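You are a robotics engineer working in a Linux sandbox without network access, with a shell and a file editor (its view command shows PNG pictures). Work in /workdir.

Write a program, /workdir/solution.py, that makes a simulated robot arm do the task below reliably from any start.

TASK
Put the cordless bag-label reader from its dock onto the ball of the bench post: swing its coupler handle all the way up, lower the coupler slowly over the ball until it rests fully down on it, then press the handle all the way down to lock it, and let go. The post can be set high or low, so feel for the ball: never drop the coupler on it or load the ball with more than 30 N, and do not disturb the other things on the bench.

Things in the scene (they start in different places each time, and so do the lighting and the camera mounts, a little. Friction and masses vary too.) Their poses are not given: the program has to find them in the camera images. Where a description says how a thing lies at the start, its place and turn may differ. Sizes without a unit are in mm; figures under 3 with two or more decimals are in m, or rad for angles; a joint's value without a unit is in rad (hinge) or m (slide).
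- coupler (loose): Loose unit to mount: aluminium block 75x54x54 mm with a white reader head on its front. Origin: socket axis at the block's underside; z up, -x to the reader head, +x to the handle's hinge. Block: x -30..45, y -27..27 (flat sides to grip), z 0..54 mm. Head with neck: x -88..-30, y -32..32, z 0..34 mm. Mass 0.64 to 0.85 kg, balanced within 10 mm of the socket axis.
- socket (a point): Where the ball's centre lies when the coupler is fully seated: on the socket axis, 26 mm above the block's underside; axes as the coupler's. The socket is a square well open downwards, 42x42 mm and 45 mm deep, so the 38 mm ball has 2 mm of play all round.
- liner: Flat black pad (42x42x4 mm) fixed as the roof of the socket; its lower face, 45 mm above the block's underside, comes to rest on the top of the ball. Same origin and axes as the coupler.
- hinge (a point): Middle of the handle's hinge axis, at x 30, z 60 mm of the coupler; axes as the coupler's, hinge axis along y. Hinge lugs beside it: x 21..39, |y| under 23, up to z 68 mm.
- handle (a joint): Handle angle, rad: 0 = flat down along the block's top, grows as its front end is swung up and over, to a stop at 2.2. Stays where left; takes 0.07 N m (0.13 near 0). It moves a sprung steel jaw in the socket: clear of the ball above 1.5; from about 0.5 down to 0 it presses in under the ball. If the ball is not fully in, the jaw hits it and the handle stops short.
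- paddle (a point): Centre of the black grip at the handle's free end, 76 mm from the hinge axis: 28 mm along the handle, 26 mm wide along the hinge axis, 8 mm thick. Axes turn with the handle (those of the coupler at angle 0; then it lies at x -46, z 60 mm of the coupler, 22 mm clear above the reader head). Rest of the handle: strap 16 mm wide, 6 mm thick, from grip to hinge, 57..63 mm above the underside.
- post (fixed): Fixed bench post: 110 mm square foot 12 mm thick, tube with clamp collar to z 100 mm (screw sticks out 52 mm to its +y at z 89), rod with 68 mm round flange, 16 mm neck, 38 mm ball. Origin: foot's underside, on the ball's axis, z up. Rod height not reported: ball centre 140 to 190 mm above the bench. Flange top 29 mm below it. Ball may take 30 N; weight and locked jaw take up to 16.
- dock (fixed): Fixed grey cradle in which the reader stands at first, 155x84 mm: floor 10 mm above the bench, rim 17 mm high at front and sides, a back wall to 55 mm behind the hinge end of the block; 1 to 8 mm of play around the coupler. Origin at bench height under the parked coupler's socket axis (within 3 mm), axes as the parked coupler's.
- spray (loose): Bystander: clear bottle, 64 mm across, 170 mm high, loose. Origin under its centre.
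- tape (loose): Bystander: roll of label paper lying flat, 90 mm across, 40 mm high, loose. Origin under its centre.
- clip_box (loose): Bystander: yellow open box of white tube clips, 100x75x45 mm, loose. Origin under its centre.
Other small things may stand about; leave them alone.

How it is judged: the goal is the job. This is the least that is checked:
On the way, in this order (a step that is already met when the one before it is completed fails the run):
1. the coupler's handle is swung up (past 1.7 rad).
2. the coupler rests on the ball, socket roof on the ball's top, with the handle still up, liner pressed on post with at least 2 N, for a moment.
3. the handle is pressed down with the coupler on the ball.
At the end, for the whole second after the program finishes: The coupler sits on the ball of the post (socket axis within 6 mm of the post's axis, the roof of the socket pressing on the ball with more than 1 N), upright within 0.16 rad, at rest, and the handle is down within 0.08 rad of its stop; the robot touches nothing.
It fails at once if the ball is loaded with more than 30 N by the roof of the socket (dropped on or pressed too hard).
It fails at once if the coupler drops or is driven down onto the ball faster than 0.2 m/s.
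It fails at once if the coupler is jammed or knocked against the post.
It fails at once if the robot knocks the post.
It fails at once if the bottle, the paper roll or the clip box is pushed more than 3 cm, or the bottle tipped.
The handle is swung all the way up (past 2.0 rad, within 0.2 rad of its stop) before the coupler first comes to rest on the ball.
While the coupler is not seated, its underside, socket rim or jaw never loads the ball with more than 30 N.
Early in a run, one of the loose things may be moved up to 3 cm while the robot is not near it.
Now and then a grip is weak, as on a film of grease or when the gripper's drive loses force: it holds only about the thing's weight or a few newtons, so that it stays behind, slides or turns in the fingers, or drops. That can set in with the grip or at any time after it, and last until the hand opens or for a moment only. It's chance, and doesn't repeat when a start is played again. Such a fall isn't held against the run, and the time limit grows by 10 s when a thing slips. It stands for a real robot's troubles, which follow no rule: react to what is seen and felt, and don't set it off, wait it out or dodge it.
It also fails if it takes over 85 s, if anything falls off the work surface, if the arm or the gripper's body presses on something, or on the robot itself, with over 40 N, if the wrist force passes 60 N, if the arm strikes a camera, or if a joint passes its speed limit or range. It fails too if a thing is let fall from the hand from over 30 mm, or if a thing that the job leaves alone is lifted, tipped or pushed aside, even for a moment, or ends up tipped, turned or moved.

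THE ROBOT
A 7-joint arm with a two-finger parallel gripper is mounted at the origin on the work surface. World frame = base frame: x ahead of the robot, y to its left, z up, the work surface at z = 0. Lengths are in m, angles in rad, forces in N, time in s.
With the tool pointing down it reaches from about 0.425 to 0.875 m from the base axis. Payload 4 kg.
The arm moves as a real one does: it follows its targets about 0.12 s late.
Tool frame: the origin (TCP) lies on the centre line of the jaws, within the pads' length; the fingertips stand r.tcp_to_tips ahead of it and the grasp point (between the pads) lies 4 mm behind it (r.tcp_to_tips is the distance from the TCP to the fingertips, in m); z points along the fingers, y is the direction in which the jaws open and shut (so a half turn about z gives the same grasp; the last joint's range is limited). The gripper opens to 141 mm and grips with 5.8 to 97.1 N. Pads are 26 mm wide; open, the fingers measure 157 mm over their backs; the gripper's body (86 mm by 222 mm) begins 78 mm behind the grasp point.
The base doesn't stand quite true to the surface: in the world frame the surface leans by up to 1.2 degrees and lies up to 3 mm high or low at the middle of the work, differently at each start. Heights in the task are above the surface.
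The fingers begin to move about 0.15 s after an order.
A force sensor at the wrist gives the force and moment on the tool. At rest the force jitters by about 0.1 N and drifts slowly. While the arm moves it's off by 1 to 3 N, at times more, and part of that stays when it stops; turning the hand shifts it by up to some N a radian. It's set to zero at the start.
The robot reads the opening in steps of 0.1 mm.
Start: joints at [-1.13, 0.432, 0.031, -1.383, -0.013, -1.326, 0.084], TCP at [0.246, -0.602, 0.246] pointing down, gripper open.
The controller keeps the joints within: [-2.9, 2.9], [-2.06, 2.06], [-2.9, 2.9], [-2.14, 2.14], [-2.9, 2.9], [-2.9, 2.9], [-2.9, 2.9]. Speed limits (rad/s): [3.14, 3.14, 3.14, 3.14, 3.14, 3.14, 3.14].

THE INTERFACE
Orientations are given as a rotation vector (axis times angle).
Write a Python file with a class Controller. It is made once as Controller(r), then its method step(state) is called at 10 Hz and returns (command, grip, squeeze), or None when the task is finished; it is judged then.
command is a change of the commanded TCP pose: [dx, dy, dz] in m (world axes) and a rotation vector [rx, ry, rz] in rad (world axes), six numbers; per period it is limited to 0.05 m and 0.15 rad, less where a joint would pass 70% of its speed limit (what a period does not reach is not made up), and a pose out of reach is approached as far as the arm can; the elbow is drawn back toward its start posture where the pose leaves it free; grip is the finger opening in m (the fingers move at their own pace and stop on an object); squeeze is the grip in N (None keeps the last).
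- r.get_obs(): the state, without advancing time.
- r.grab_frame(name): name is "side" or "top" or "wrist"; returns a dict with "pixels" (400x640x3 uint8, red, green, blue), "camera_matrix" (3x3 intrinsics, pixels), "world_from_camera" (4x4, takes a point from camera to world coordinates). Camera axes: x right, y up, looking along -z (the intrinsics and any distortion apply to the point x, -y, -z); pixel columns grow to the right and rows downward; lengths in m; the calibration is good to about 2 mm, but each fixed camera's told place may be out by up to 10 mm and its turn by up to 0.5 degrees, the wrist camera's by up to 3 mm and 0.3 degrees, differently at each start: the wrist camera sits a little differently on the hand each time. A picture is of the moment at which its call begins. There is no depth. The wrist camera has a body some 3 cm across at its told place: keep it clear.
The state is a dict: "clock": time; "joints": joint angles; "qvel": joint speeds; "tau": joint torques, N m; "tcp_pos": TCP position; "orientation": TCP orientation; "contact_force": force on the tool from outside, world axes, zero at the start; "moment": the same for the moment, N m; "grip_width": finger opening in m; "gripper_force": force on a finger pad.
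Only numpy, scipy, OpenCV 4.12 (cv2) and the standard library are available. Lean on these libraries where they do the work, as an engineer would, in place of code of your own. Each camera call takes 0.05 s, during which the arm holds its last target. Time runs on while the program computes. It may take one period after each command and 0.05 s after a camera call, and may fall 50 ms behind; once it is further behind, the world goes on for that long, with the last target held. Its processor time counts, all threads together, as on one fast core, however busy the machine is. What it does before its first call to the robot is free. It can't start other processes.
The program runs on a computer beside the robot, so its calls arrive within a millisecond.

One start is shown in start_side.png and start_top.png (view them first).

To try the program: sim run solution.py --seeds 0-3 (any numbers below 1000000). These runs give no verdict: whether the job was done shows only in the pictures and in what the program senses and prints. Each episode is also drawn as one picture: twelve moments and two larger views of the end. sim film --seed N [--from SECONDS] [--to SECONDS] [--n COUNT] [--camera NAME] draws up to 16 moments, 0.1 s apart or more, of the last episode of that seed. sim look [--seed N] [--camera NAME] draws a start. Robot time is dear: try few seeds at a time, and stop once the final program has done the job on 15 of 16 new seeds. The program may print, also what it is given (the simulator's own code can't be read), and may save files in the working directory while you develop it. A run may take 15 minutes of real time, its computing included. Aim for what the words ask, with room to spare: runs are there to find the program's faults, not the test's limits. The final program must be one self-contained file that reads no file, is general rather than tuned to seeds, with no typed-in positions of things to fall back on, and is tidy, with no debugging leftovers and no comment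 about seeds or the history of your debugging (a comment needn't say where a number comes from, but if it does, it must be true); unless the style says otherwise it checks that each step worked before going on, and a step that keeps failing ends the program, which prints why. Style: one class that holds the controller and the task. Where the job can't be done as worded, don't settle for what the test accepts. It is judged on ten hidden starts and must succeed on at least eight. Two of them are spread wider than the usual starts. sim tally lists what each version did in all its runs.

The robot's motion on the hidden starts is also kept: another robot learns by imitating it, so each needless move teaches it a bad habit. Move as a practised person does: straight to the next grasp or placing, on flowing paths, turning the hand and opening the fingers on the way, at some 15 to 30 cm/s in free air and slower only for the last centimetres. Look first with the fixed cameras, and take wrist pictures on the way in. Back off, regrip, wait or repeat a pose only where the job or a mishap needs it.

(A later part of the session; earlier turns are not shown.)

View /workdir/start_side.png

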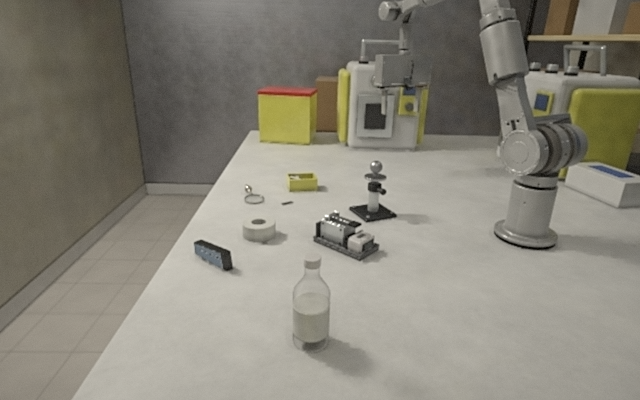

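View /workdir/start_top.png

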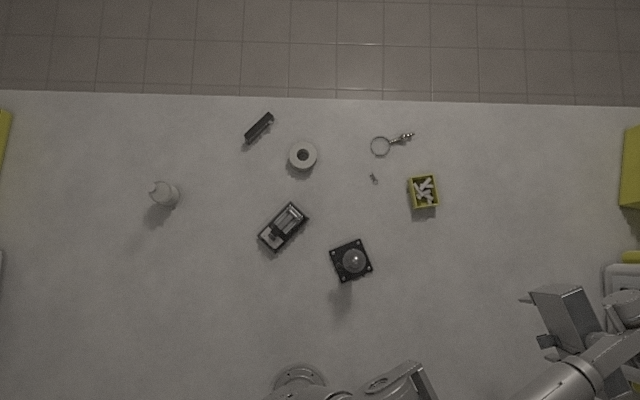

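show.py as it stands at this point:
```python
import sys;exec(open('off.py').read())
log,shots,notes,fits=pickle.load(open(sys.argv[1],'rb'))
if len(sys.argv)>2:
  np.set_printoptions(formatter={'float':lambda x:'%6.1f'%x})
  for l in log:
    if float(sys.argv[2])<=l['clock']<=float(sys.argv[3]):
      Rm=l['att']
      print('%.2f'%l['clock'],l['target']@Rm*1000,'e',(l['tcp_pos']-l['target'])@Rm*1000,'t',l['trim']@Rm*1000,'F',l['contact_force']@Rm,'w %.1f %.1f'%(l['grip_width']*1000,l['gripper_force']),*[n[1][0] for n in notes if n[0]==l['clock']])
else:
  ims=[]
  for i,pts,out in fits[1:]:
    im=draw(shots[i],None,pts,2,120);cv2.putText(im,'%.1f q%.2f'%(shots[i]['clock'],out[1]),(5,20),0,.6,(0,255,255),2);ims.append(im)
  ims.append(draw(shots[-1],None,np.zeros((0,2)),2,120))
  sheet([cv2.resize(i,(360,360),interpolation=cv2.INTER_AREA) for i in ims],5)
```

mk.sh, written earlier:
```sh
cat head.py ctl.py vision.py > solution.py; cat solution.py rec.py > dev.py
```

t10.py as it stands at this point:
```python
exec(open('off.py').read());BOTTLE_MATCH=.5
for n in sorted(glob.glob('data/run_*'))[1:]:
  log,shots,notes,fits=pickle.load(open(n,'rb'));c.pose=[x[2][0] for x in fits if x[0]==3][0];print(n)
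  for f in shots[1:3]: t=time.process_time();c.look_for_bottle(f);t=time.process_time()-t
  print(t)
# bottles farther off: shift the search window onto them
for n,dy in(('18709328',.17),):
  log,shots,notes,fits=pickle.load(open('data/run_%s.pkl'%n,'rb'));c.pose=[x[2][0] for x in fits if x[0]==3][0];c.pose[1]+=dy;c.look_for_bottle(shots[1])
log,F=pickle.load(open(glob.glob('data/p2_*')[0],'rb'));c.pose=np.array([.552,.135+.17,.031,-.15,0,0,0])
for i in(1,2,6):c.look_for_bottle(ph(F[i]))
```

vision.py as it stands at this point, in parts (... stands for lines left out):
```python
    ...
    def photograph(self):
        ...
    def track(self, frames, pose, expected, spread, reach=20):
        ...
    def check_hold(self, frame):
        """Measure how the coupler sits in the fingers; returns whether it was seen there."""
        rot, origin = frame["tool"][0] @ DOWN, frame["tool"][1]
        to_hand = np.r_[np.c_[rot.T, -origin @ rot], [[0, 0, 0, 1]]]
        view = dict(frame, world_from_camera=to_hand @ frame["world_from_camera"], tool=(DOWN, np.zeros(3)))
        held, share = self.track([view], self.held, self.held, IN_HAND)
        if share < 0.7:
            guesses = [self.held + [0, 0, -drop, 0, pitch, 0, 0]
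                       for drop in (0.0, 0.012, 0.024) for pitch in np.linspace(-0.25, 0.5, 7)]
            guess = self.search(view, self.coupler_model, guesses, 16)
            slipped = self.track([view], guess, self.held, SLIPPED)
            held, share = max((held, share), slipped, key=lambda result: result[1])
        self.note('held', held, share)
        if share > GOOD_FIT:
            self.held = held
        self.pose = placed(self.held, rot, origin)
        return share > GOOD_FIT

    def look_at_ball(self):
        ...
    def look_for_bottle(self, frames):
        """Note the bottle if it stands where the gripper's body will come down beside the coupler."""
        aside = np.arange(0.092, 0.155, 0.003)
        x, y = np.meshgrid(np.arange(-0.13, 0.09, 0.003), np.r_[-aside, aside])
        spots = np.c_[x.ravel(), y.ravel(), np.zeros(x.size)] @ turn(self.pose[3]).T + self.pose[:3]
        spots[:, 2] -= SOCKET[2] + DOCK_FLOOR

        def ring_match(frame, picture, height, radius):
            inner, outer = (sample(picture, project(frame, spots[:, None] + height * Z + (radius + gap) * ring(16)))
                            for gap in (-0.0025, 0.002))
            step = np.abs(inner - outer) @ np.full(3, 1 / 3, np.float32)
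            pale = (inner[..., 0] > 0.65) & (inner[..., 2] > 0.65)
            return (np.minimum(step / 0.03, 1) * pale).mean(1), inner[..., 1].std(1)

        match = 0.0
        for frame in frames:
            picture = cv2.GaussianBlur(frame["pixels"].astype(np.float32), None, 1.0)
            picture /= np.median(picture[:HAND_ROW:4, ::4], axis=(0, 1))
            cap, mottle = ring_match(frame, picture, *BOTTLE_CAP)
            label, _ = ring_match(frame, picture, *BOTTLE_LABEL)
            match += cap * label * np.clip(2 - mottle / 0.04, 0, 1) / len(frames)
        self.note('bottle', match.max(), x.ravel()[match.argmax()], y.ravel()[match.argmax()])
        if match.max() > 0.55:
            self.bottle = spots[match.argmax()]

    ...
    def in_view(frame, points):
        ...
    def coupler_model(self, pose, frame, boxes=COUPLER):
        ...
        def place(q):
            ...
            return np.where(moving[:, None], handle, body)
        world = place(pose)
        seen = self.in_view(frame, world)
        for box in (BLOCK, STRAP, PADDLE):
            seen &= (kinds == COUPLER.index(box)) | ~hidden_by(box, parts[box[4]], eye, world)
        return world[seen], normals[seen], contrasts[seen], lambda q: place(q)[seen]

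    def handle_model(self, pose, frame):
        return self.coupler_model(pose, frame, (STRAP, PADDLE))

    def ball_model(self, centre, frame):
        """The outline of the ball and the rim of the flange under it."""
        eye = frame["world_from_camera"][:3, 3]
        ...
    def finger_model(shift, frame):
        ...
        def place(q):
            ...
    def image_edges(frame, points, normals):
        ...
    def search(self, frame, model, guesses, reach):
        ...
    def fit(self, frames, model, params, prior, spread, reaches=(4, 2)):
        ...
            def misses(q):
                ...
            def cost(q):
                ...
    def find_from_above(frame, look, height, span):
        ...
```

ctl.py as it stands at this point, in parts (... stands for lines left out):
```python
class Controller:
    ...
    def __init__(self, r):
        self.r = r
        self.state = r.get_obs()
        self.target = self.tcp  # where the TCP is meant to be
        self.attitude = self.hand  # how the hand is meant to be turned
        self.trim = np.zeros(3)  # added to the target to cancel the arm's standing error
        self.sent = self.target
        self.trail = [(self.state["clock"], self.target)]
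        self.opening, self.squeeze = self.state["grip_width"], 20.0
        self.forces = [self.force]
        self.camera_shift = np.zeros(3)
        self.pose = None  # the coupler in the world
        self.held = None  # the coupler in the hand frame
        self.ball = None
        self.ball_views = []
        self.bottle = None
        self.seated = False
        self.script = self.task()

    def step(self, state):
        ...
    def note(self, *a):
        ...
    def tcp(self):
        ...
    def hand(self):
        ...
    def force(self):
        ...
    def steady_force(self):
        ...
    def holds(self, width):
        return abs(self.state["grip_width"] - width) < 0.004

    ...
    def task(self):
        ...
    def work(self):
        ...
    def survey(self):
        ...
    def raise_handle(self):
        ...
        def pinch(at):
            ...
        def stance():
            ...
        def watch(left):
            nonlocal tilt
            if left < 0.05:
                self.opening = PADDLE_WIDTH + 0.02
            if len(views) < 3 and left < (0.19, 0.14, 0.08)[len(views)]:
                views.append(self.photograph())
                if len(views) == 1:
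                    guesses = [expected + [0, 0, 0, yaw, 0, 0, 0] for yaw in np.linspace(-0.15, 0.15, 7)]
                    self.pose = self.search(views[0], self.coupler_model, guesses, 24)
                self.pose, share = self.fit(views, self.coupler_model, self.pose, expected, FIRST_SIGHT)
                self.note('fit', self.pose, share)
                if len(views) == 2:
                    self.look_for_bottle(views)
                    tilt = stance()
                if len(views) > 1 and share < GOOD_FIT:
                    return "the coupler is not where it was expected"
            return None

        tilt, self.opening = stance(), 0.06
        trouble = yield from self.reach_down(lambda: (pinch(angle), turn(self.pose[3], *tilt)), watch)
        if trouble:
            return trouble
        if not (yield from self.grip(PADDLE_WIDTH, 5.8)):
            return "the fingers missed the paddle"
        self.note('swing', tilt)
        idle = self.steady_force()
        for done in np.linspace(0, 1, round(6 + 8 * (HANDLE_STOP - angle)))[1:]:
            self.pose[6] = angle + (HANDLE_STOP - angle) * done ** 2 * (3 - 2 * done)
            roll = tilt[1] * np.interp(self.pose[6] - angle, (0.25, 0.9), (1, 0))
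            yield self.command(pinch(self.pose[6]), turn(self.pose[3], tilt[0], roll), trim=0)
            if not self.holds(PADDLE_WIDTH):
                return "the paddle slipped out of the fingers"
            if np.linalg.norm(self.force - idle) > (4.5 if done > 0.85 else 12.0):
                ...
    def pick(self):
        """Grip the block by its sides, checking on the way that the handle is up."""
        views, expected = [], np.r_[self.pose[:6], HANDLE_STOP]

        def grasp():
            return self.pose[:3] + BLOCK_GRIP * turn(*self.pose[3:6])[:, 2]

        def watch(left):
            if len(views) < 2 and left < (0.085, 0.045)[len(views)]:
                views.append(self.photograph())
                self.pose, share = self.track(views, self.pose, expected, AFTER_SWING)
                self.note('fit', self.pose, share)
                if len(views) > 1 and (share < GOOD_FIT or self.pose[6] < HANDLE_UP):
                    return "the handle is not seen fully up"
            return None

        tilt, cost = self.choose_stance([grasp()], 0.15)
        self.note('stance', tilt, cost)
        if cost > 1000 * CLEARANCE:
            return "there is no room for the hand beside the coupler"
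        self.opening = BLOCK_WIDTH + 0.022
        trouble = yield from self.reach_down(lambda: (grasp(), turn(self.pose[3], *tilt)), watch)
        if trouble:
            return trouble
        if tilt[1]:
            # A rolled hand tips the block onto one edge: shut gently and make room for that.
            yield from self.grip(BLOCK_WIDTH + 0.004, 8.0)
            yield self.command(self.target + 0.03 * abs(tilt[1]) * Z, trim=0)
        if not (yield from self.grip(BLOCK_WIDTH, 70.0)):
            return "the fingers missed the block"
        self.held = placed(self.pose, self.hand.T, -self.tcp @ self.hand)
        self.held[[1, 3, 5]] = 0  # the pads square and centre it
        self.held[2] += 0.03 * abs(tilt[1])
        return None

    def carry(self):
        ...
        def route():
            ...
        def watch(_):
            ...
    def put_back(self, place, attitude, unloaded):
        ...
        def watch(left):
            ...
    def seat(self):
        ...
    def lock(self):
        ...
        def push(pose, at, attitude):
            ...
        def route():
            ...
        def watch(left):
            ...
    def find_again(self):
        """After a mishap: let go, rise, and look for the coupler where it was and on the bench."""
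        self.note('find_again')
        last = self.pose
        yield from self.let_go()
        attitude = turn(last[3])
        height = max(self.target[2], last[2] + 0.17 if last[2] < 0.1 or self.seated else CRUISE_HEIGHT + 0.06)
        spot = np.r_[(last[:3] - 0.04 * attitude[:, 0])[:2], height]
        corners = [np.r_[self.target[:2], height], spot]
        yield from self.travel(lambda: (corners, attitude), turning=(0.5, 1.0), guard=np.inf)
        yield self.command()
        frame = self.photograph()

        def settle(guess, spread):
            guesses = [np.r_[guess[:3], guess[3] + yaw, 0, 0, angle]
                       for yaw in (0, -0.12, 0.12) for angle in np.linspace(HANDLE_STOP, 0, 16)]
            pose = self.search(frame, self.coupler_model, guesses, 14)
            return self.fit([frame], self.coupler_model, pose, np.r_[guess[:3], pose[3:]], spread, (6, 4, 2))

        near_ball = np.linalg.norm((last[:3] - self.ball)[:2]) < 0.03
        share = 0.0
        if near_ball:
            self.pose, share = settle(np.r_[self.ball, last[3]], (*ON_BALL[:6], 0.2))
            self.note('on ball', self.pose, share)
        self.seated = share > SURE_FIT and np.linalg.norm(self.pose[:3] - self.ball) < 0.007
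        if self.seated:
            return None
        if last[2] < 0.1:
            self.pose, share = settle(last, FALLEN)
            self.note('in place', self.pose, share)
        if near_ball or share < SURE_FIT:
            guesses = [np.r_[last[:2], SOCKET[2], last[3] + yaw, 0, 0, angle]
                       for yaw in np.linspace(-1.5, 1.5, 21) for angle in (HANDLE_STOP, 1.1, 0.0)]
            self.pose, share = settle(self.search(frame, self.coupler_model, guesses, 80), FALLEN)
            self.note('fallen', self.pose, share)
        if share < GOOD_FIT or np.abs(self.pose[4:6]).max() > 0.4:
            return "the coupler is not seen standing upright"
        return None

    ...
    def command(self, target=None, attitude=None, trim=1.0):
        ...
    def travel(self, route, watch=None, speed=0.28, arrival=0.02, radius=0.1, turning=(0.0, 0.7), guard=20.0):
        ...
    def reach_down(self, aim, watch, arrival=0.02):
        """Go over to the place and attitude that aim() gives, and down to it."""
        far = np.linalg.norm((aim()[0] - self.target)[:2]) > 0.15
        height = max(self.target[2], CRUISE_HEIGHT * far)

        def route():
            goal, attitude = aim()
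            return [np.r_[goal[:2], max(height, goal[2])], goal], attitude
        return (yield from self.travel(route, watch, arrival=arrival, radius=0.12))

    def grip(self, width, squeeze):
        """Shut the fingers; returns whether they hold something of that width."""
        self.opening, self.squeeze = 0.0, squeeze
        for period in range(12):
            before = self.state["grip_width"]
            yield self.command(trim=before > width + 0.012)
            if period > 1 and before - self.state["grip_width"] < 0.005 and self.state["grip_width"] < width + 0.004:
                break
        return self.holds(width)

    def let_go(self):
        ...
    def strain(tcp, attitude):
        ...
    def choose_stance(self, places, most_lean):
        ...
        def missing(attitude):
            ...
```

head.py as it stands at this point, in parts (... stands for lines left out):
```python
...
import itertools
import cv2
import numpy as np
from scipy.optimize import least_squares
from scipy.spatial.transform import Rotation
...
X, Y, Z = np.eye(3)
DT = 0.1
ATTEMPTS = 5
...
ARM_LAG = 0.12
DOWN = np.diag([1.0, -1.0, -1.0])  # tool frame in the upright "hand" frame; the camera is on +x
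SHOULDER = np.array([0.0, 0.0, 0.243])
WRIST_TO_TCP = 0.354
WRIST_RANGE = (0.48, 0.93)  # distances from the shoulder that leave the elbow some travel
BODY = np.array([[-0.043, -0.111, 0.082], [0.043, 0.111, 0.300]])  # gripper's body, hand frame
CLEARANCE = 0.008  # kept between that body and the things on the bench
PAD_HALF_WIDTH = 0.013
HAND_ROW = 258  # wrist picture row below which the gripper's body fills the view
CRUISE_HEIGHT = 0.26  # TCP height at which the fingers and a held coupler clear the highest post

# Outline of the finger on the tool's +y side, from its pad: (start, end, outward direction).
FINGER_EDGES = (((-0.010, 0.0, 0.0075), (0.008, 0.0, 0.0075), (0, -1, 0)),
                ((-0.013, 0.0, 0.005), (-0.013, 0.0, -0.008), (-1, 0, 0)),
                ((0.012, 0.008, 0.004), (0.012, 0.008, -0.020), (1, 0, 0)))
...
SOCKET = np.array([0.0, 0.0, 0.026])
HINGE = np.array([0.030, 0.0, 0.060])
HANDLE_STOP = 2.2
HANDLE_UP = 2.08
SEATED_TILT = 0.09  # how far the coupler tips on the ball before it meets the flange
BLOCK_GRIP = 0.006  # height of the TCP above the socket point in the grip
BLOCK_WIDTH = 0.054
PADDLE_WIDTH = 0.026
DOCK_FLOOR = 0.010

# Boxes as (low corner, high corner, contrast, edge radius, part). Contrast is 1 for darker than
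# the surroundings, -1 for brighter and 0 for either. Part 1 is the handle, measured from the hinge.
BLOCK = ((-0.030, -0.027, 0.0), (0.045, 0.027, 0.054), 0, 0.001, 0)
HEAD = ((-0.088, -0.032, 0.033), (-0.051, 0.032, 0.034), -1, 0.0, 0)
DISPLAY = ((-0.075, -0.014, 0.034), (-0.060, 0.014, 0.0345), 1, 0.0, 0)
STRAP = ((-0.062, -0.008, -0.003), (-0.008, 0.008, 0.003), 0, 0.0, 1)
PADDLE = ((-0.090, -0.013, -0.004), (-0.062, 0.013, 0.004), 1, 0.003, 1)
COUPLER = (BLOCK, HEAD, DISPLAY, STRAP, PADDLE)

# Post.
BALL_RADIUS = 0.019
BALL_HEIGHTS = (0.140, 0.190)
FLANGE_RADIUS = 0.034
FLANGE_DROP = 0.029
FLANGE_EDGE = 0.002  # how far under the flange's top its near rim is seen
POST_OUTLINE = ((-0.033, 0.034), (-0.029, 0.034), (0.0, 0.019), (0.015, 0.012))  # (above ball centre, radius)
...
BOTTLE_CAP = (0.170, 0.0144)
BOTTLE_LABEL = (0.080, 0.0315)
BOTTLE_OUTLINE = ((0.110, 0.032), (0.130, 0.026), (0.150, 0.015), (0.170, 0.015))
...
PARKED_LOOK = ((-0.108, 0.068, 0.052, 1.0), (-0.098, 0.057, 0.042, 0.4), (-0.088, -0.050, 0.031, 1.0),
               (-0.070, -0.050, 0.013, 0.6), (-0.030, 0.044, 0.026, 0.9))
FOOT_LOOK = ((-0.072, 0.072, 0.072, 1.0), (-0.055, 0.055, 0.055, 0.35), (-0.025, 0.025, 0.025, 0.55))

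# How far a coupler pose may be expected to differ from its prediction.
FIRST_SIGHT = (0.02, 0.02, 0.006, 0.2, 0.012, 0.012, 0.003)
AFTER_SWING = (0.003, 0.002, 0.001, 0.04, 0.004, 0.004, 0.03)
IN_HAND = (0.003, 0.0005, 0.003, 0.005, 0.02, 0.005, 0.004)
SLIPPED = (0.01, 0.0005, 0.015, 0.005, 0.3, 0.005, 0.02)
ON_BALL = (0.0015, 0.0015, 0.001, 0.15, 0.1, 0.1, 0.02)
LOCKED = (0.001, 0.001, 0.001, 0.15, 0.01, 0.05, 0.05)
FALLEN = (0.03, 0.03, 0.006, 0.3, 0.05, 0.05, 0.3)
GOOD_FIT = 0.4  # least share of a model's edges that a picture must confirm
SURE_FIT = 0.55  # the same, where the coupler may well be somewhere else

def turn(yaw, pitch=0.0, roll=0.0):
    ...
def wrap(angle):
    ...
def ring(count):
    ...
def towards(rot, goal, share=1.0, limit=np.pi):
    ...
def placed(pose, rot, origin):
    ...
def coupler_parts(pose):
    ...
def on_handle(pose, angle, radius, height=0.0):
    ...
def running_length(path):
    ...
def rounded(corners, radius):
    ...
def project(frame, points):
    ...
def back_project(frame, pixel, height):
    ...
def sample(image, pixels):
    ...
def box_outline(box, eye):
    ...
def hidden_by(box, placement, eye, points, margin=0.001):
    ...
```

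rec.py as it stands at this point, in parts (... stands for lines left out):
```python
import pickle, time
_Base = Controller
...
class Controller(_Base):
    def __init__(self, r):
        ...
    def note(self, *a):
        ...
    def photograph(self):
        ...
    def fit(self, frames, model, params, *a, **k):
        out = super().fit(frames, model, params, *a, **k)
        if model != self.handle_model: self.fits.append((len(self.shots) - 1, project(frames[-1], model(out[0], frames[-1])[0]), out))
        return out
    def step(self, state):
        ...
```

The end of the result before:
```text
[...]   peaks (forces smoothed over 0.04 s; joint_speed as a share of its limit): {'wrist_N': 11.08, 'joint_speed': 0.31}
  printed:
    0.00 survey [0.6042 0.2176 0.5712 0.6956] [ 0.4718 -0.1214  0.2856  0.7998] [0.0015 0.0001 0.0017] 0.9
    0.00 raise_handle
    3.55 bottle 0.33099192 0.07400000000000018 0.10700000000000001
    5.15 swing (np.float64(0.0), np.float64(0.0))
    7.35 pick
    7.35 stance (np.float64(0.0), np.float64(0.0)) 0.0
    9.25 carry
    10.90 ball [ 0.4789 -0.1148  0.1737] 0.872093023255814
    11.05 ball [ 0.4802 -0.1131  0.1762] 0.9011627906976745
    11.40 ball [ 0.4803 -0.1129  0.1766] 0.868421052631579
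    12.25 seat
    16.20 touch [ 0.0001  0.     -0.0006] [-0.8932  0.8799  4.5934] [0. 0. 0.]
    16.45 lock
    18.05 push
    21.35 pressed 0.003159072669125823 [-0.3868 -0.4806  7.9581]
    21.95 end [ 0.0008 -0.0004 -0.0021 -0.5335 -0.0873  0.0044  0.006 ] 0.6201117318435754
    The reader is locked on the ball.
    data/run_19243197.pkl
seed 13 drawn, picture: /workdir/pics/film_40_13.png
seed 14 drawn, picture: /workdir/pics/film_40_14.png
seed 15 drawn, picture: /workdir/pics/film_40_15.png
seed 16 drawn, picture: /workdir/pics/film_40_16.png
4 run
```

```bash
cd /workdir; cat > t11.py <<'E'
exec(open('off.py').read())
def feats(frame,spots):
    pic=cv2.GaussianBlur(frame["pixels"].astype(np.float32), None, 0.8);pic/=np.median(pic[:HAND_ROW:4, ::4], axis=(0, 1))
    def rm(h,r):
        inner,outer=(sample(pic,project(frame,spots[:,None]+h*Z+(r+g)*ring(16))) for g in(-.0025,.002))
        step=np.abs(inner-outer).mean(2);pale=(inner[...,0]>.55)&(inner[...,2]>.55)
        return (np.minimum(step/.03,1)*pale).mean(1),inner[...,1],(inner-outer)[...,1]
    a,inner,d=rm(.17,.0144);b,i2,_=rm(.08,.0315)
    mid=sample(pic,project(frame,spots[:,None]+.17*Z+.006*ring(16)))[...,1]
    plain=np.clip(1.3-np.abs(inner-mid)/.06,0,1).mean(1)
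    return np.array([a,b,plain,inner.std(1),inner.mean(1),(d>0).mean(1)])
for n in sorted(glob.glob('data/run_*'))[1:]:
  log,shots,notes,fits=pickle.load(open(n,'rb'));pose=[x[2][0] for x in fits if x[0]==3][0]
  aside=np.arange(.092,.26,.003);x,y=np.meshgrid(np.arange(-.13,.09,.003),np.r_[-aside,aside]);sp=np.c_[x.ravel(),y.ravel(),0*x.ravel()-.036]@turn(pose[3]).T+pose[:3]
  F=np.array([feats(f,sp) for f in shots[1:3]]);m=(F[:,0]*F[:,1]*F[:,2]**2).mean(0);i=m.argmax();near=np.abs(y.ravel())<.155
  print(n[9:17],'%.2f'%m[i],sp[i],'%.3f'%y.ravel()[i],F[:,:,i].mean(0).round(2),'near %.2f'%m[near].max(), 'second %.2f'%m[np.linalg.norm(sp-sp[i],axis=1)>.03].max())
E
python3 t11.py
```

```text
18709328 0.46 [ 0.5948  0.3333 -0.0047] 0.203 [0.63 0.84 0.93 0.02 0.96 0.47] near 0.25 second 0.41
18715231 0.38 [ 0.5457  0.1497 -0.004 ] 0.221 [0.58 0.71 0.96 0.01 1.14 0.56] near 0.26 second 0.30
18798855 0.34 [ 0.5589  0.1569 -0.0037] 0.230 [0.57 0.63 0.98 0.01 1.15 0.62] near 0.23 second 0.28
18954424 0.66 [ 0.6349  0.3847 -0.0044] 0.119 [1.   0.93 0.84 0.06 1.28 1.  ] near 0.66 second 0.28
18960448 0.85 [ 0.6097  0.4246 -0.0056] 0.143 [0.97 0.95 0.96 0.01 1.14 0.97] near 0.85 second 0.44
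18961482 0.33 [ 0.5714 -0.4353 -0.0014] -0.191 [0.56 0.74 0.91 0.03 0.91 0.69] near 0.29 second 0.32
18966043 0.39 [ 0.6593 -0.0647 -0.0066] 0.206 [0.53 0.88 0.93 0.03 0.92 0.53] near 0.28 second 0.37
19235102 0.56 [ 0.635   0.3846 -0.0039] 0.119 [1.   0.86 0.81 0.07 1.28 1.  ] near 0.56 second 0.30
19243197 0.34 [ 0.6716  0.004  -0.0025] -0.215 [0.66 0.7  0.87 0.12 1.06 0.44] near 0.27 second 0.32
19243239 0.35 [ 0.7468  0.0225 -0.0024] -0.104 [0.61 0.78 0.86 0.03 1.11 0.56] near 0.35 second 0.33
19251611 0.26 [ 0.6684 -0.0172 -0.0098] 0.209 [0.36 0.73 0.99 0.01 1.   0.72] near 0.21 second 0.22
```

```bash
cd /workdir; python3 - <<'E'
v=open('vision.py').read()
a=v.index("        def ring_match");b=v.index("        self.note('bottle'")
v=v[:a]+'''        def around(frame, picture, height, radius):
            return sample(picture, project(frame, spots[:, None] + height * Z + radius * ring(16)))

        def pale_disc(frame, picture, height, radius):
            inner, outer = (around(frame, picture, height, radius + gap) for gap in (-0.0025, 0.002))
            step = np.abs(inner - outer) @ np.full(3, 1 / 3, np.float32)
            return (np.minimum(step / 0.03, 1) * (inner[..., 0] > 0.55) * (inner[..., 2] > 0.55)).mean(1)

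        match = 0.0
        for frame in frames:
            picture = cv2.GaussianBlur(frame["pixels"].astype(np.float32), None, 0.8)
            picture /= np.median(picture[:HAND_ROW:4, ::4], axis=(0, 1))
            rim, middle = (around(frame, picture, BOTTLE_CAP[0], radius)[..., 1] for radius in (0.012, 0.006))
            plain = np.clip(1.3 - np.abs(rim - middle) / 0.06, 0, 1).mean(1)
            cap, label = pale_disc(frame, picture, *BOTTLE_CAP), pale_disc(frame, picture, *BOTTLE_LABEL)
            match += cap ** 2 * plain * label / len(frames)
'''+v[b:]
v=v.replace("match.max() > 0.55","match.max() > 0.4")
open('vision.py','w').write(v)
s=open('ctl.py').read()
s=s.replace("arrival=arrival, radius=0.12)","arrival=arrival, radius=0.12, guard=15.0)")
open('ctl.py','w').write(s)
E
sh mk.sh; sim run dev.py --seeds 13
```

```text
seed 13: ran (17.42 s, 0.27 s of it while the program computed)
  peaks (forces smoothed over 0.04 s; joint_speed as a share of its limit): {'wrist_N': 9.45, 'joint_speed': 0.35}
  printed:
    0.00 survey [ 0.6153  0.2835 -0.2856  0.5365] [ 0.5395 -0.2445  1.2852  0.8315] [-0.0003 -0.002   0.0016] 0.95
    0.00 raise_handle
    3.70 fit [ 0.6004  0.2706  0.0291 -0.3972 -0.0024 -0.0047 -0.0004] 0.8513513513513513
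    3.95 fit [ 0.6005  0.2701  0.0313 -0.3989  0.0043  0.0043 -0.0007] 0.8037825059101655
    3.95 bottle 0.80644846 -0.0129999999999999 0.11900000000000002
    4.20 fit [ 0.6004  0.2701  0.0312 -0.4002  0.0067  0.003  -0.0012] 0.8
    5.45 swing (np.float64(0.0), np.float64(0.18))
    7.65 pick
    7.65 stance (np.float64(0.0), np.float64(0.15)) 0.0
    8.05 fit [ 0.5997  0.2697  0.0321 -0.3797  0.0059  0.0018  2.1683] 0.8472222222222222
    8.30 fit [ 0.6008  0.2695  0.0344 -0.3809  0.0051  0.0009  2.1622] 0.81
    9.85 carry
    10.25 held [-0.0024 -0.0001  0.0031 -0.001   0.0076 -0.0002  2.1625] 0.26119402985074625
    10.25 put_back
    Trying again: the coupler slid in the fingers as it was lifted.
    10.50 find_again
    12.10 in place [ 0.5941  0.2672  0.0349 -0.4172 -0.0354 -0.0278  1.53  ] 0.7424892703862661
    12.10 raise_handle
    12.25 fit [ 0.594   0.2673  0.0344 -0.4199 -0.0352 -0.0251  1.5302] 0.6908212560386473
    12.40 fit [ 0.5938  0.2673  0.034  -0.4188 -0.0321 -0.0257  1.5303] 0.7058823529411765
    12.40 bottle 0.45758176 0.008000000000000118 0.095
    12.55 fit [ 0.5936  0.2674  0.0335 -0.4199 -0.0276 -0.0279  1.5308] 0.6921944035346097
    Trying again: the fingers missed the paddle.
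    14.00 find_again
    15.40 in place [ 0.5938  0.2678  0.0332 -0.4184 -0.0315 -0.0075  2.2477] 0.9483568075117371
    15.40 pick
    15.40 stance (np.float64(0.0), np.float64(0.21)) 15.910103125263344
    Trying again: there is no room for the hand beside the coupler.
    15.40 find_again
    15.70 in place [ 0.594   0.2677  0.0335 -0.4191 -0.0282 -0.0083  2.2397] 0.9483568075117371
    15.70 pick
    15.70 stance (np.float64(0.0), np.float64(0.21)) 15.579275873535337
    Trying again: there is no room for the hand beside the coupler.
    15.70 find_again
    16.00 in place [ 0.594   0.2679  0.0337 -0.4161 -0.0318 -0.0043  2.2442] 0.9295774647887324
    16.00 pick
    16.00 stance (np.float64(0.0), np.float64(0.21)) 15.410881867779718
    Stopped: there is no room for the hand beside the coupler.
    data/run_19361724.pkl
seed 13 drawn, picture: /workdir/pics/film_41_13.png
1 run
```

```bash
cd /workdir; f=data/run_19361724.pkl; python3 show.py $f; python3 show.py $f 7.2 11
```

View /workdir/pics/z.png

```text
7.25 [ 506.5  482.4  133.6] e [  -9.7    0.7    1.6] t [   0.1    1.5   -1.3] F [  -3.4   -0.1   -2.8] w 25.9 5.8
7.35 [ 513.0  482.4  130.8] e [  -8.2    0.7    2.1] t [   0.1    1.5   -1.3] F [  -2.6   -0.4   -2.8] w 25.9 5.8
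7.45 [ 518.1  482.4  128.0] e [  -6.7    0.8    2.1] t [   0.1    1.5   -1.3] F [  -3.1    0.3   -2.3] w 25.9 5.8
7.55 [ 518.1  482.4  128.0] e [  -1.9    0.7   -0.3] t [   0.1    1.5   -1.3] F [  -2.4    1.1   -2.4] w 25.9 5.8
7.65 [ 518.1  482.4  128.0] e [   1.0    0.3   -0.1] t [   0.1    1.5   -1.3] F [   0.0    0.8    0.4] w 29.0 0.0 pick stance
7.75 [ 512.1  482.6  127.2] e [  10.5   -1.5    0.5] t [  -0.1    1.4   -1.3] F [   0.9    0.1    0.6] w 41.3 0.0
7.85 [ 500.1  484.2  121.1] e [  20.1   -4.8   -1.3] t [  -0.9    1.7   -1.4] F [   2.4   -0.2   -0.3] w 55.2 0.0
7.95 [ 482.5  487.9  101.5] e [  23.8   -4.4    0.8] t [  -1.5    2.0   -1.3] F [   2.8   -1.2    0.3] w 69.4 0.0
8.05 [ 463.1  491.4   61.1] e [  22.1    3.3    9.9] t [  -1.7    2.2   -1.3] F [   1.7   -0.2    2.3] w 75.2 0.0 fit
8.20 [ 456.6  487.1   24.9] e [   9.8    3.5   15.0] t [  -1.7    2.1   -1.3] F [   1.4   -0.2    1.3] w 76.0 0.0
8.30 [ 455.3  482.5    5.6] e [   4.5    3.7   15.7] t [  -1.7    2.0   -1.2] F [  -1.0    0.2   -0.7] w 76.0 0.0 fit
8.45 [ 455.7  479.8   -5.1] e [   0.4    3.4   12.8] t [  -1.6    2.0   -1.1] F [   0.6    0.6    1.1] w 76.0 0.0
8.55 [ 456.4  477.9  -13.3] e [  -0.4    3.6   11.4] t [  -1.5    1.8   -1.3] F [   0.1    0.4   -0.7] w 76.0 0.0
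8.65 [ 456.9  476.6  -19.5] e [  -1.6    3.0    8.1] t [  -1.5    1.6   -1.4] F [   0.9    0.1    0.1] w 76.0 0.0
8.75 [ 457.2  475.6  -24.3] e [  -1.9    2.2    5.5] t [  -1.2    1.3   -1.4] F [   0.3   -0.5    0.4] w 76.0 0.0
8.85 [ 457.4  474.9  -27.8] e [  -1.4    1.2    3.8] t [  -0.9    1.1   -1.3] F [   0.5    0.0   -0.1] w 76.0 0.0
8.95 [ 457.5  474.4  -30.6] e [  -1.0    0.5    2.7] t [  -0.6    1.0   -1.2] F [  -0.1   -0.4   -0.4] w 76.0 0.0
9.05 [ 457.5  474.3  -30.9] e [  -0.8   -0.1    0.5] t [  -0.4    1.0   -1.0] F [   0.7    0.3   -0.4] w 76.0 0.0
9.15 [ 457.5  474.3  -30.9] e [  -0.7   -0.3   -0.3] t [  -0.2    1.0   -0.9] F [   0.5   -0.2    0.0] w 76.0 0.0
9.25 [ 457.5  474.3  -30.9] e [  -0.9   -0.7   -0.6] t [  -0.0    1.1   -0.8] F [   0.3   -0.0   -0.1] w 72.9 0.0
9.35 [ 457.5  474.3  -30.9] e [  -1.0   -0.5   -0.8] t [   0.2    1.3   -0.7] F [  -1.2    3.0    0.8] w 60.6 1.3
9.45 [ 457.5  474.3  -30.9] e [  -1.1    0.1   -0.8] t [   0.2    1.3   -0.7] F [   0.4    1.5    0.3] w 57.9 7.8
9.55 [ 457.5  475.0  -26.4] e [  -1.2   -0.9   -5.1] t [   0.2    1.3   -0.7] F [   1.3    0.9   -4.1] w 57.9 7.5
9.65 [ 457.5  475.0  -26.4] e [  -1.9   -2.7   -4.7] t [   0.2    1.3   -0.7] F [   0.6   -0.4   -6.5] w 56.8 67.2
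9.75 [ 457.5  475.0  -26.4] e [  -2.2   -2.7   -4.3] t [   0.2    1.3   -0.7] F [   0.6   -0.6   -8.0] w 56.8 67.1
9.85 [ 457.5  475.0  -26.4] e [  -1.9   -2.5   -3.9] t [   0.2    1.3   -0.7] F [   0.3   -1.2   -7.8] w 56.8 67.2 carry
9.95 [ 457.5  475.9  -20.5] e [  -1.6   -2.9   -8.2] t [   0.7    1.9    0.3] F [   0.1   -1.6   -9.3] w 56.8 67.1
10.05 [ 457.5  477.7   -8.6] e [  -0.9   -2.8  -12.8] t [   1.0    2.2    0.7] F [  -0.1   -1.5   -9.5] w 56.8 67.1
10.15 [ 457.5  480.4    9.2] e [  -0.6   -2.6  -17.9] t [   1.0    2.3    0.7] F [   0.1   -1.2   -9.8] w 56.8 67.1
10.25 [ 457.5  483.9   32.9] e [  -0.3   -2.9  -23.7] t [   1.1    2.3    0.6] F [   0.1   -0.4   -9.3] w 56.8 67.1 held put_back
10.40 [ 457.5  483.0   27.0] e [   2.9    3.9    5.9] t [   1.1    2.3    0.5] F [   1.7    0.6   -3.3] w 56.8 67.2
10.50 [ 457.5  481.3   15.1] e [   2.1    4.5   16.0] t [   0.5    1.7    0.5] F [  -1.1   -2.1   -4.2] w 56.8 67.2 find_again
10.60 [ 457.5  481.3   15.1] e [   2.2    3.4    8.0] t [   0.5    1.7    0.5] F [   1.2   -1.7   -9.4] w 56.8 67.1
10.70 [ 457.5  481.3   15.1] e [   1.1    1.8    4.3] t [   0.5    1.7    0.5] F [  -0.3   -0.3   -0.7] w 59.9 0.0
10.80 [ 457.5  482.2   21.0] e [   1.9    1.3   -1.6] t [   0.3    1.3   -0.6] F [  -0.1   -0.7   -1.6] w 71.7 0.0
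10.90 [ 457.5  483.9   32.9] e [  -0.1   -2.3  -12.8] t [  -0.1    0.9   -1.3] F [   0.3   -0.5   -2.3] w 75.5 0.0
11.00 [ 457.3  486.6   50.7] e [  -1.3   -4.8  -21.5] t [  -0.1    0.9   -1.4] F [  -0.0   -0.7   -1.9] w 75.9 0.0
```

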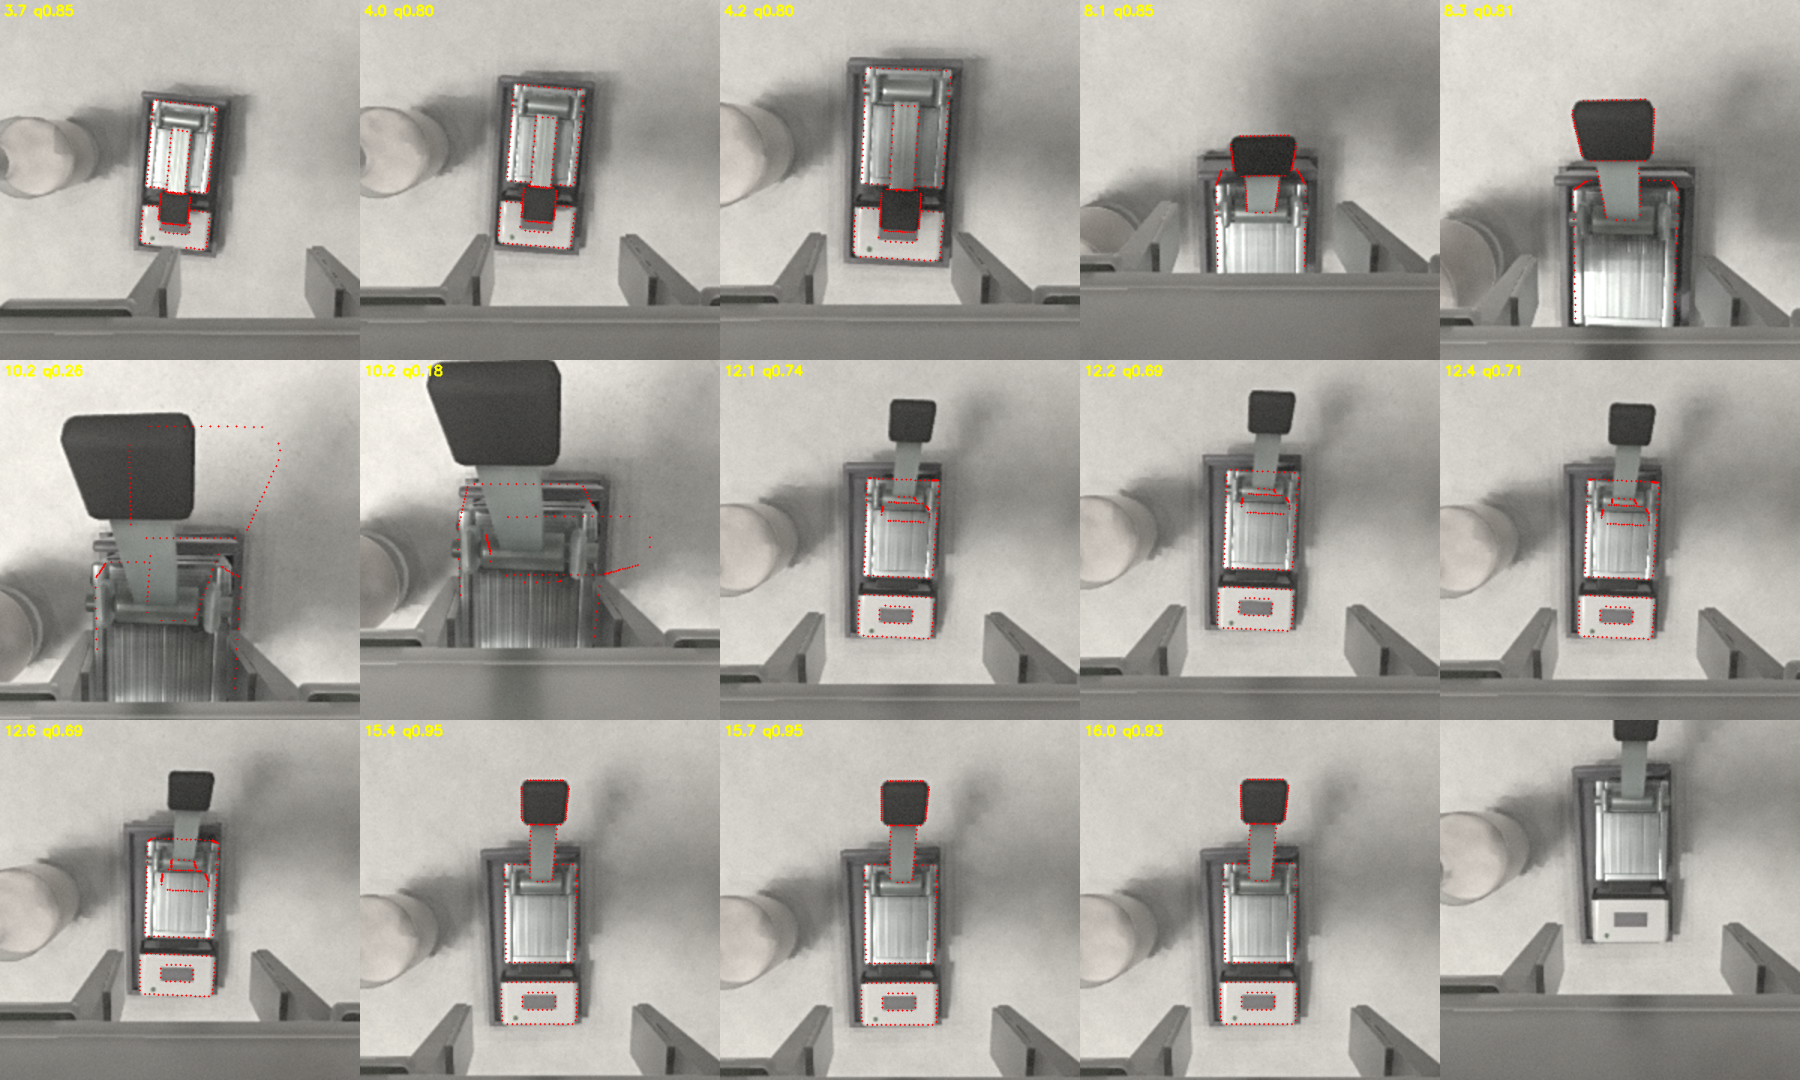

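```bash
cd /workdir; python3 - <<'E'
s=open('ctl.py').read()
a=s.index("        if tilt[1]:\n");b=s.index("    def lock(")
s=s[:a]+'''        self.unloaded = self.steady_force()
        if not (yield from self.grip(BLOCK_WIDTH, 70.0)):
            return "the fingers missed the block"
        self.held = placed(self.pose, self.hand.T, -self.tcp @ self.hand)
        self.held[[1, 3]] = 0  # the pads centre it
        return None

    def over_ball(self, yaw):
        """TCP and attitude that hold the coupler level, with its underside just above the ball."""
        attitude = turn(yaw) @ turn(0.0, *self.held[4:6]).T
        return self.ball + (SOCKET[2] + BALL_RADIUS + 0.005) * Z - attitude @ self.held[:3], attitude

    def carry(self):
        """Lift the coupler and bring it over the ball, finding the ball on the way."""
        start, stance, parked = self.target, self.attitude, self.pose
        course = self.ball[:2] - start[:2]
        bearing = np.arctan2(course[1], course[0])
        # Travelling sideways keeps the ball in view beside the coupler.
        side = np.sign(wrap(np.arctan2(self.ball[1], self.ball[0]) - bearing)) or 1.0
        yaw = bearing + side * np.clip(side * wrap(parked[3] - bearing), 1.0, 1.45)
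        lift_checked, last_gap = False, np.inf

        def route():
            goal, attitude = self.over_ball(yaw)
            height = goal[2] + (0.02 if self.ball_views else 0.045)
            return [np.r_[start[:2], height], np.r_[goal[:2], height], goal], attitude

        def watch(_):
            nonlocal lift_checked, last_gap
            if not self.holds(BLOCK_WIDTH):
                return "the coupler slipped out of the fingers"
            self.pose = placed(self.held, self.hand, self.tcp)
            if not lift_checked:
                lift_checked = self.tcp[2] > start[2] + 0.015
                if lift_checked:
                    before = self.held
                    seen = self.check_hold(self.photograph())
                    if not seen or self.held[2] < before[2] - 0.006 or abs(self.held[4] - before[4]) > 0.1:
                        return "the coupler slid in the fingers as it was lifted"
                return None
            offset = (self.ball - self.tcp) @ self.hand
            gap, depth = np.linalg.norm(offset[:2]), CAMERA[2] - offset[2]
            in_sight = abs(offset[1]) < 0.7 * depth and abs(offset[0] - CAMERA[0]) < 0.36 * depth
            if in_sight and 0.07 < gap < min(0.21, last_gap - 0.04):
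                last_gap = gap
                self.look_at_ball()
            if np.linalg.norm(self.ball[:2] - self.tcp[:2]) < 0.06 and not self.ball_views:
                return "the ball was not seen"
            return None

        trouble = yield from self.travel(route, watch, radius=0.15, turning=(0.1, 0.6))
        if trouble and self.holds(BLOCK_WIDTH):
            yield from self.put_back(start, stance)
        if trouble and np.linalg.norm((self.tcp - start)[:2]) < 0.01:
            self.pose = parked
        return trouble

    def put_back(self, place, attitude):
        """Lower the coupler to where it was taken from, the last part by feel, until it stands."""
        self.note('put_back')
        yield from self.reach_down(lambda: (place + 0.03 * Z, attitude), lambda _: not self.holds(BLOCK_WIDTH))
        while (self.target[2] > place[2] - 0.002 and self.holds(BLOCK_WIDTH)
               and (self.steady_force()[2] < self.unloaded[2] - 2.0 and self.force[2] < self.unloaded[2] + 2.0)):
            yield self.command(self.target - 0.015 * DT * Z, trim=0)

    def seat(self):
        """Lower the socket over the ball, giving way sideways, until the ball bears the weight."""
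        for attempt in range(3):
            if not self.check_hold(self.photograph()):
                return "the coupler is not seen in the fingers"
            above, attitude = self.over_ball(self.pose[3])
            if attempt or np.linalg.norm(above - self.target) > 0.004 or np.abs(self.pose[4:6]).max() > 0.04:
                corners = [np.r_[self.target[:2], above[2]], above]
                yield from self.travel(lambda: (corners, attitude), speed=0.06, turning=(0.5, 1.0))
                yield self.command()
            load = yield from self.lower_by_feel()
            if not self.holds(BLOCK_WIDTH):
                return "the coupler slipped out of the fingers over the ball"
            seen = self.check_hold(self.photograph())
            self.note('touch', self.pose[:3] - self.ball, load)
            if seen and load > 2 and np.linalg.norm(self.pose[:3] - self.ball) < 0.009:
                self.pose[2] += 0.002  # what hand and liner give under the load
                self.ball, self.seated = self.pose[:3].copy(), True
                yield from self.let_go()
                return None
        return "the socket does not go down over the ball"

    def lower_by_feel(self):
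        """Go down until something bears the coupler; returns the load on it."""
        hanging = self.steady_force()
        give, stalled = np.zeros(3), 0
        while True:
            offset = self.ball - self.attitude @ self.held[:3] - self.target
            left, load = -offset[2], self.force - hanging
            stalled += load[2] > 4.5
            if stalled > (0 if left < 0.008 else 7) or left < -0.012 or not self.holds(BLOCK_WIDTH):
                return load[2]
            sideways = np.linalg.norm(load[:2])
            if sideways > 1.2:
                give[:2] += 0.0003 * min(sideways - 0.8, 5.0) * load[:2] / sideways
            speed = np.clip(1.5 * (left - 0.002), 0.006, 0.02) * np.clip(1.2 - load[2] / 5, -1, 1)
            move = np.r_[np.clip((offset + give)[:2], -0.003, 0.003), -speed * DT]
            yield self.command(self.target + move, trim=not give.any() and not stalled and left > 0.008)

'''+s[b:]
s=s.replace("> (4.5 if done > 0.85 else 12.0):","> 12.0:")
s=s.replace("if len(views) == 2:\n                    self.look_for_bottle(views)\n","if len(views) == 2:\n                    if self.bottle is None:\n                        self.look_for_bottle(views)\n")
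s=s.replace("        self.bottle = None\n","        self.bottle = None\n        self.unloaded = self.force  # the wrist force with nothing in the hand\n")
s=s.replace('''        return abs(self.state["grip_width"] - width) < 0.004''','''        return -0.004 < self.state["grip_width"] - width < 0.007''')
s=s.replace('''before - self.state["grip_width"] < 0.005 and self.state["grip_width"] < width + 0.004:''','''before - self.state["grip_width"] < 0.005 and self.state["grip_width"] < width + 0.007:''')
a=s.index("        def settle(");b=s.index("        near_ball =")
s=s[:a]+'''        def settle(guess, spread):
            guesses = [np.r_[guess[:3], guess[3] + yaw, 0, 0, guess[6]] for yaw in np.linspace(-0.2, 0.2, 9)]
            pose = self.search(frame, self.body_model, guesses, 16)
            pose, _ = self.fit([frame], self.body_model, pose, np.r_[guess[:3], pose[3:]], spread)
            guesses = [np.r_[pose[:6], angle] for angle in np.linspace(0, HANDLE_STOP + 0.1, 47)]
            pose[6] = self.search(frame, self.handle_model, guesses, 5)[6]
            return self.fit([frame], self.coupler_model, pose, np.r_[guess[:3], pose[3], 0, 0, pose[6]],
                            spread, (6, 4, 2))

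'''+s[b:]
s=s.replace("settle(np.r_[self.ball, last[3]],","settle(np.r_[self.ball, last[3:]],")
open('ctl.py','w').write(s)
v=open('vision.py').read()
v=v.replace('''    def handle_model(''','''    def body_model(self, pose, frame):
        return self.coupler_model(pose, frame, (BLOCK, HEAD, DISPLAY))

    def handle_model(''').replace("np.arange(0.092, 0.155","np.arange(0.104, 0.155").replace("match.max() > 0.4","match.max() > 0.48")
open('vision.py','w').write(v)
h=open('head.py').read()
h=h.replace("IN_HAND = (0.003, 0.0005, 0.003, 0.005, 0.02, 0.005, 0.004)","IN_HAND = (0.003, 0.001, 0.003, 0.005, 0.02, 0.02, 0.004)").replace("SLIPPED = (0.01, 0.0005, 0.015, 0.005, 0.3, 0.005, 0.02)","SLIPPED = (0.01, 0.001, 0.015, 0.005, 0.3, 0.1, 0.02)")
h=h.replace("HAND_ROW =","CAMERA = np.array([0.067, 0.010, 0.188])  # wrist camera, hand frame\nHAND_ROW =")
h=h.replace("DISPLAY = ((-0.075, -0.014, 0.034), (-0.060,","DISPLAY = ((-0.075, -0.014, 0.034), (-0.062,")
open('head.py','w').write(h)
v=open('vision.py').read()
v=v.replace('''            guesses = [self.held + [0, 0, -drop, 0, pitch, 0, 0]
                       for drop in (0.0, 0.012, 0.024) for pitch in np.linspace(-0.25, 0.5, 7)]
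''','''            guesses = [self.held + [0, 0, -drop, 0, pitch, -self.held[5], 0]
                       for drop in (0.0, 0.008, 0.016, 0.024) for pitch in np.linspace(-0.3, 0.5, 9)]
''')
open('vision.py','w').write(v)
E
sed -i 's/if model != self.handle_model:/if model not in (self.handle_model, self.body_model):/' rec.py
sh mk.sh; sim run dev.py --seeds 13;sim run dev.py --seeds 17-22 | grep -v " held \| fit \|swing\|stance\|ball \["
```

```text
seed 13: ran (24.44 s, 0.19 s of it while the program computed)
  peaks (forces smoothed over 0.04 s; joint_speed as a share of its limit): {'wrist_N': 10.82, 'joint_speed': 0.35}
  printed:
    0.00 survey [ 0.6153  0.2835 -0.2856  0.5365] [ 0.5395 -0.2445  1.2852  0.8315] [-0.0003 -0.002   0.0015] 0.95
    0.00 raise_handle
    3.79 fit [ 0.6005  0.2706  0.0291 -0.3971 -0.002  -0.0054 -0.0004] 0.8506787330316742
    4.04 fit [ 0.6004  0.2702  0.0312 -0.3985  0.0043  0.0041 -0.0006] 0.8056872037914692
    4.04 bottle 0.8101689 -0.0129999999999999 0.11900000000000001
    4.29 fit [ 0.6004  0.2702  0.0312 -0.4002  0.0067  0.0038 -0.0011] 0.7900641025641025
    5.54 swing (np.float64(0.0), np.float64(0.18))
    8.04 pick
    8.04 stance (np.float64(0.0), np.float64(0.15)) 0.0
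    8.44 fit [ 0.5981  0.2704  0.0324 -0.3819  0.0066  0.0032  2.2023] 0.8633093525179856
    8.69 fit [ 0.5994  0.2701  0.0346 -0.3839  0.0056  0.0013  2.1927] 0.8253424657534246
    9.84 carry
    10.24 held [ 0.0008 -0.0019 -0.0049 -0.0031  0.0147 -0.1454  2.1932] 0.7785714285714286
    12.09 held [ 0.0011 -0.0016 -0.005  -0.0042  0.0117 -0.1438  2.1935] 0.8285714285714286
    12.09 ball [ 0.5296 -0.2534  0.1609] 0.8390804597701149
    12.34 held [ 0.0012 -0.0017 -0.005  -0.0055  0.0099 -0.1464  2.1937] 0.7785714285714286
    12.34 ball [ 0.5296 -0.2532  0.1613] 0.8360655737704918
    13.29 seat
    13.29 held [ 0.001  -0.0017 -0.005  -0.007   0.0124 -0.1475  2.1934] 0.85
    17.54 held [ 0.0009 -0.0017 -0.0049 -0.0087  0.0121 -0.1483  2.1932] 0.8357142857142857
    17.54 touch [ 0.0002  0.     -0.0024] 6.035940810006957
    17.79 lock
    17.99 fit [-0.001   0.001  -0.002  -0.0002  0.0963  0.0068 -0.002 ] 0.86
    18.24 fit [-0.0012  0.0009 -0.0023  0.0008  0.0972  0.0056  0.0008] 0.84
    19.39 push
    22.49 pressed 0.004820691741157401 [-0.1289  0.0244  7.7291]
    23.09 end [ 0.0009  0.0001 -0.0024 -0.3438 -0.0866 -0.0017  0.0278] 0.659217877094972
    The reader is locked on the ball.
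    data/run_19463247.pkl
seed 13 drawn, picture: /workdir/pics/film_42_13.png
1 run
seed 17: ran (22.11 s, 0.11 s of it while the program computed)
  peaks (forces smoothed over 0.04 s; joint_speed as a share of its limit): {'wrist_N': 11.31, 'joint_speed': 0.24}
  printed:
    0.00 survey [ 0.4813 -0.0686  0.2856  0.7202] [0.51  0.198 0.    0.799] [-0.0019  0.      0.0022] 0.95
    0.00 raise_handle
    2.46 bottle 0.18751182 -0.02199999999999991 0.113
    6.56 pick
    8.46 carry
    11.06 seat
    15.01 touch [-0.0003 -0.001  -0.0017] 6.111788023076245
    15.26 lock
    16.86 push
    20.16 pressed 0.0036780464564565296 [-0.485  -0.4238  7.7321]
    20.76 end [ 0.0026  0.001  -0.0015  0.3806 -0.0864 -0.0036 -0.0326] 0.6538461538461539
    The reader is locked on the ball.
    data/run_19509862.pkl
seed 18: ran (24.9 s, 0.1 s of it while the program computed)
  peaks (forces smoothed over 0.04 s; joint_speed as a share of its limit): {'wrist_N': 10.73, 'joint_speed': 0.22}
  printed:
    0.00 survey [0.5152 0.2958 0.1428 0.6693] [ 0.6539 -0.2592  0.5712  0.8309] [ 0.0017 -0.0007  0.0022] 0.95
    0.00 raise_handle
    3.75 bottle 0.19035652 -0.08199999999999996 -0.11
    7.85 pick
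    9.75 carry
    13.45 seat
    17.40 touch [-0.0009 -0.0006 -0.0015] 4.675862184268183
    17.65 lock
    19.25 push
    22.95 pressed 0.00177935098951168 [-0.7207  1.2891  8.0903]
    23.55 end [ 0.0015  0.0011 -0.0009  0.0879 -0.0852  0.0296 -0.017 ] 0.5388888888888889
    The reader is locked on the ball.
    data/run_19521414.pkl
seed 19: ran (22.83 s, 0.23 s of it while the program computed)
  peaks (forces smoothed over 0.04 s; joint_speed as a share of its limit): {'wrist_N': 12.4, 'joint_speed': 0.26}
  printed:
    0.00 survey [ 0.5604  0.1255 -0.4284  0.6927] [ 0.6221 -0.1478  1.2852  0.8308] [0.0004 0.0013 0.0003] 0.9166666666666666
    0.00 raise_handle
    3.36 bottle 0.22202605 -0.02199999999999991 0.14900000000000002
    7.36 pick
    9.26 carry
    11.98 seat
    15.23 touch [-0.0032  0.004   0.0029] 5.090589389079867
    15.48 lock
    17.08 push
    20.88 pressed 0.0012365875502414192 [-0.417   0.5486  8.1409]
    21.48 end [ 0.0009  0.0012 -0.0018 -0.297  -0.0875  0.0472 -0.0981] 0.5934065934065934
    The reader is locked on the ball.
    data/run_19518853.pkl
seed 20: ran (23.79 s, 0.09 s of it while the program computed)
  peaks (forces smoothed over 0.04 s; joint_speed as a share of its limit): {'wrist_N': 8.87, 'joint_speed': 0.2}
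  printed:
    0.00 survey [0.5478 0.2235 0.714  0.8197] [ 0.6142 -0.3083  0.1428  0.8211] [-0.0002 -0.0004  0.0014] 0.9666666666666667
    0.00 raise_handle
    3.44 bottle 0.09733585 -0.10599999999999998 -0.113
    7.54 pick
    9.44 carry
    13.04 seat
    16.69 touch [ 0.0002 -0.      0.0013] 7.124827002635622
    16.94 lock
    18.54 push
    21.84 pressed 0.003554751352011276 [-0.3095  0.7126  7.8781]
    22.44 end [ 0.0011  0.0009 -0.0027 -0.0433 -0.0887  0.014   0.0299] 0.5888888888888889
    The reader is locked on the ball.
    data/run_19513540.pkl
seed 21: ran (22.8 s, 0.1 s of it while the program computed)
  peaks (forces smoothed over 0.04 s; joint_speed as a share of its limit): {'wrist_N': 10.97, 'joint_speed': 0.21}
  printed:
    0.00 survey [ 0.6458 -0.209  -0.2856  0.6918] [0.5859 0.2126 0.9996 0.7717] [-0.0012 -0.0006  0.0011] 0.9666666666666667
    0.00 raise_handle
    2.45 bottle 0.1603881 0.05900000000000016 0.14900000000000002
    6.45 pick
    8.35 carry
    11.55 seat
    15.60 touch [ 0.0003 -0.0001 -0.0012] 6.183605648789248
    15.85 lock
    17.45 push
    20.85 pressed 0.0035886582728710537 [-0.3911  0.9821  8.3335]
    21.45 end [ 0.0004 -0.0004 -0.0008  0.2288 -0.0839 -0.0331 -0.0055] 0.5698324022346368
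    The reader is locked on the ball.
    data/run_19552780.pkl
seed 22: ran (22.71 s, 0.11 s of it while the program computed)
  peaks (forces smoothed over 0.04 s; joint_speed as a share of its limit): {'wrist_N': 9.46, 'joint_speed': 0.21}
  printed:
    0.00 survey [0.558  0.126  0.     0.6784] [ 0.5962 -0.0585  0.5712  0.7981] [ 0.0006 -0.0008 -0.0008] 0.95
    0.00 raise_handle
    3.26 bottle 0.25551033 0.02000000000000013 0.14600000000000002
    7.36 pick
    9.26 carry
    11.56 seat
    15.71 touch [ 0.0003  0.     -0.0022] 4.820451363858936
    15.96 lock
    17.56 push
    20.76 pressed 0.0045295904782817475 [-0.2149  0.4789  9.1827]
    21.36 end [-0.0004 -0.0003 -0.0021 -0.0341 -0.0872 -0.0195  0.0122] 0.5754189944134078
    The reader is locked on the ball.
    data/run_19555308.pkl
seed 17 drawn, picture: /workdir/pics/film_48_17.png
seed 18 drawn, picture: /workdir/pics/film_48_18.png
seed 19 drawn, picture: /workdir/pics/film_48_19.png
seed 20 drawn, picture: /workdir/pics/film_48_20.png
seed 21 drawn, picture: /workdir/pics/film_48_21.png
seed 22 drawn, picture: /workdir/pics/film_48_22.png
6 run
```

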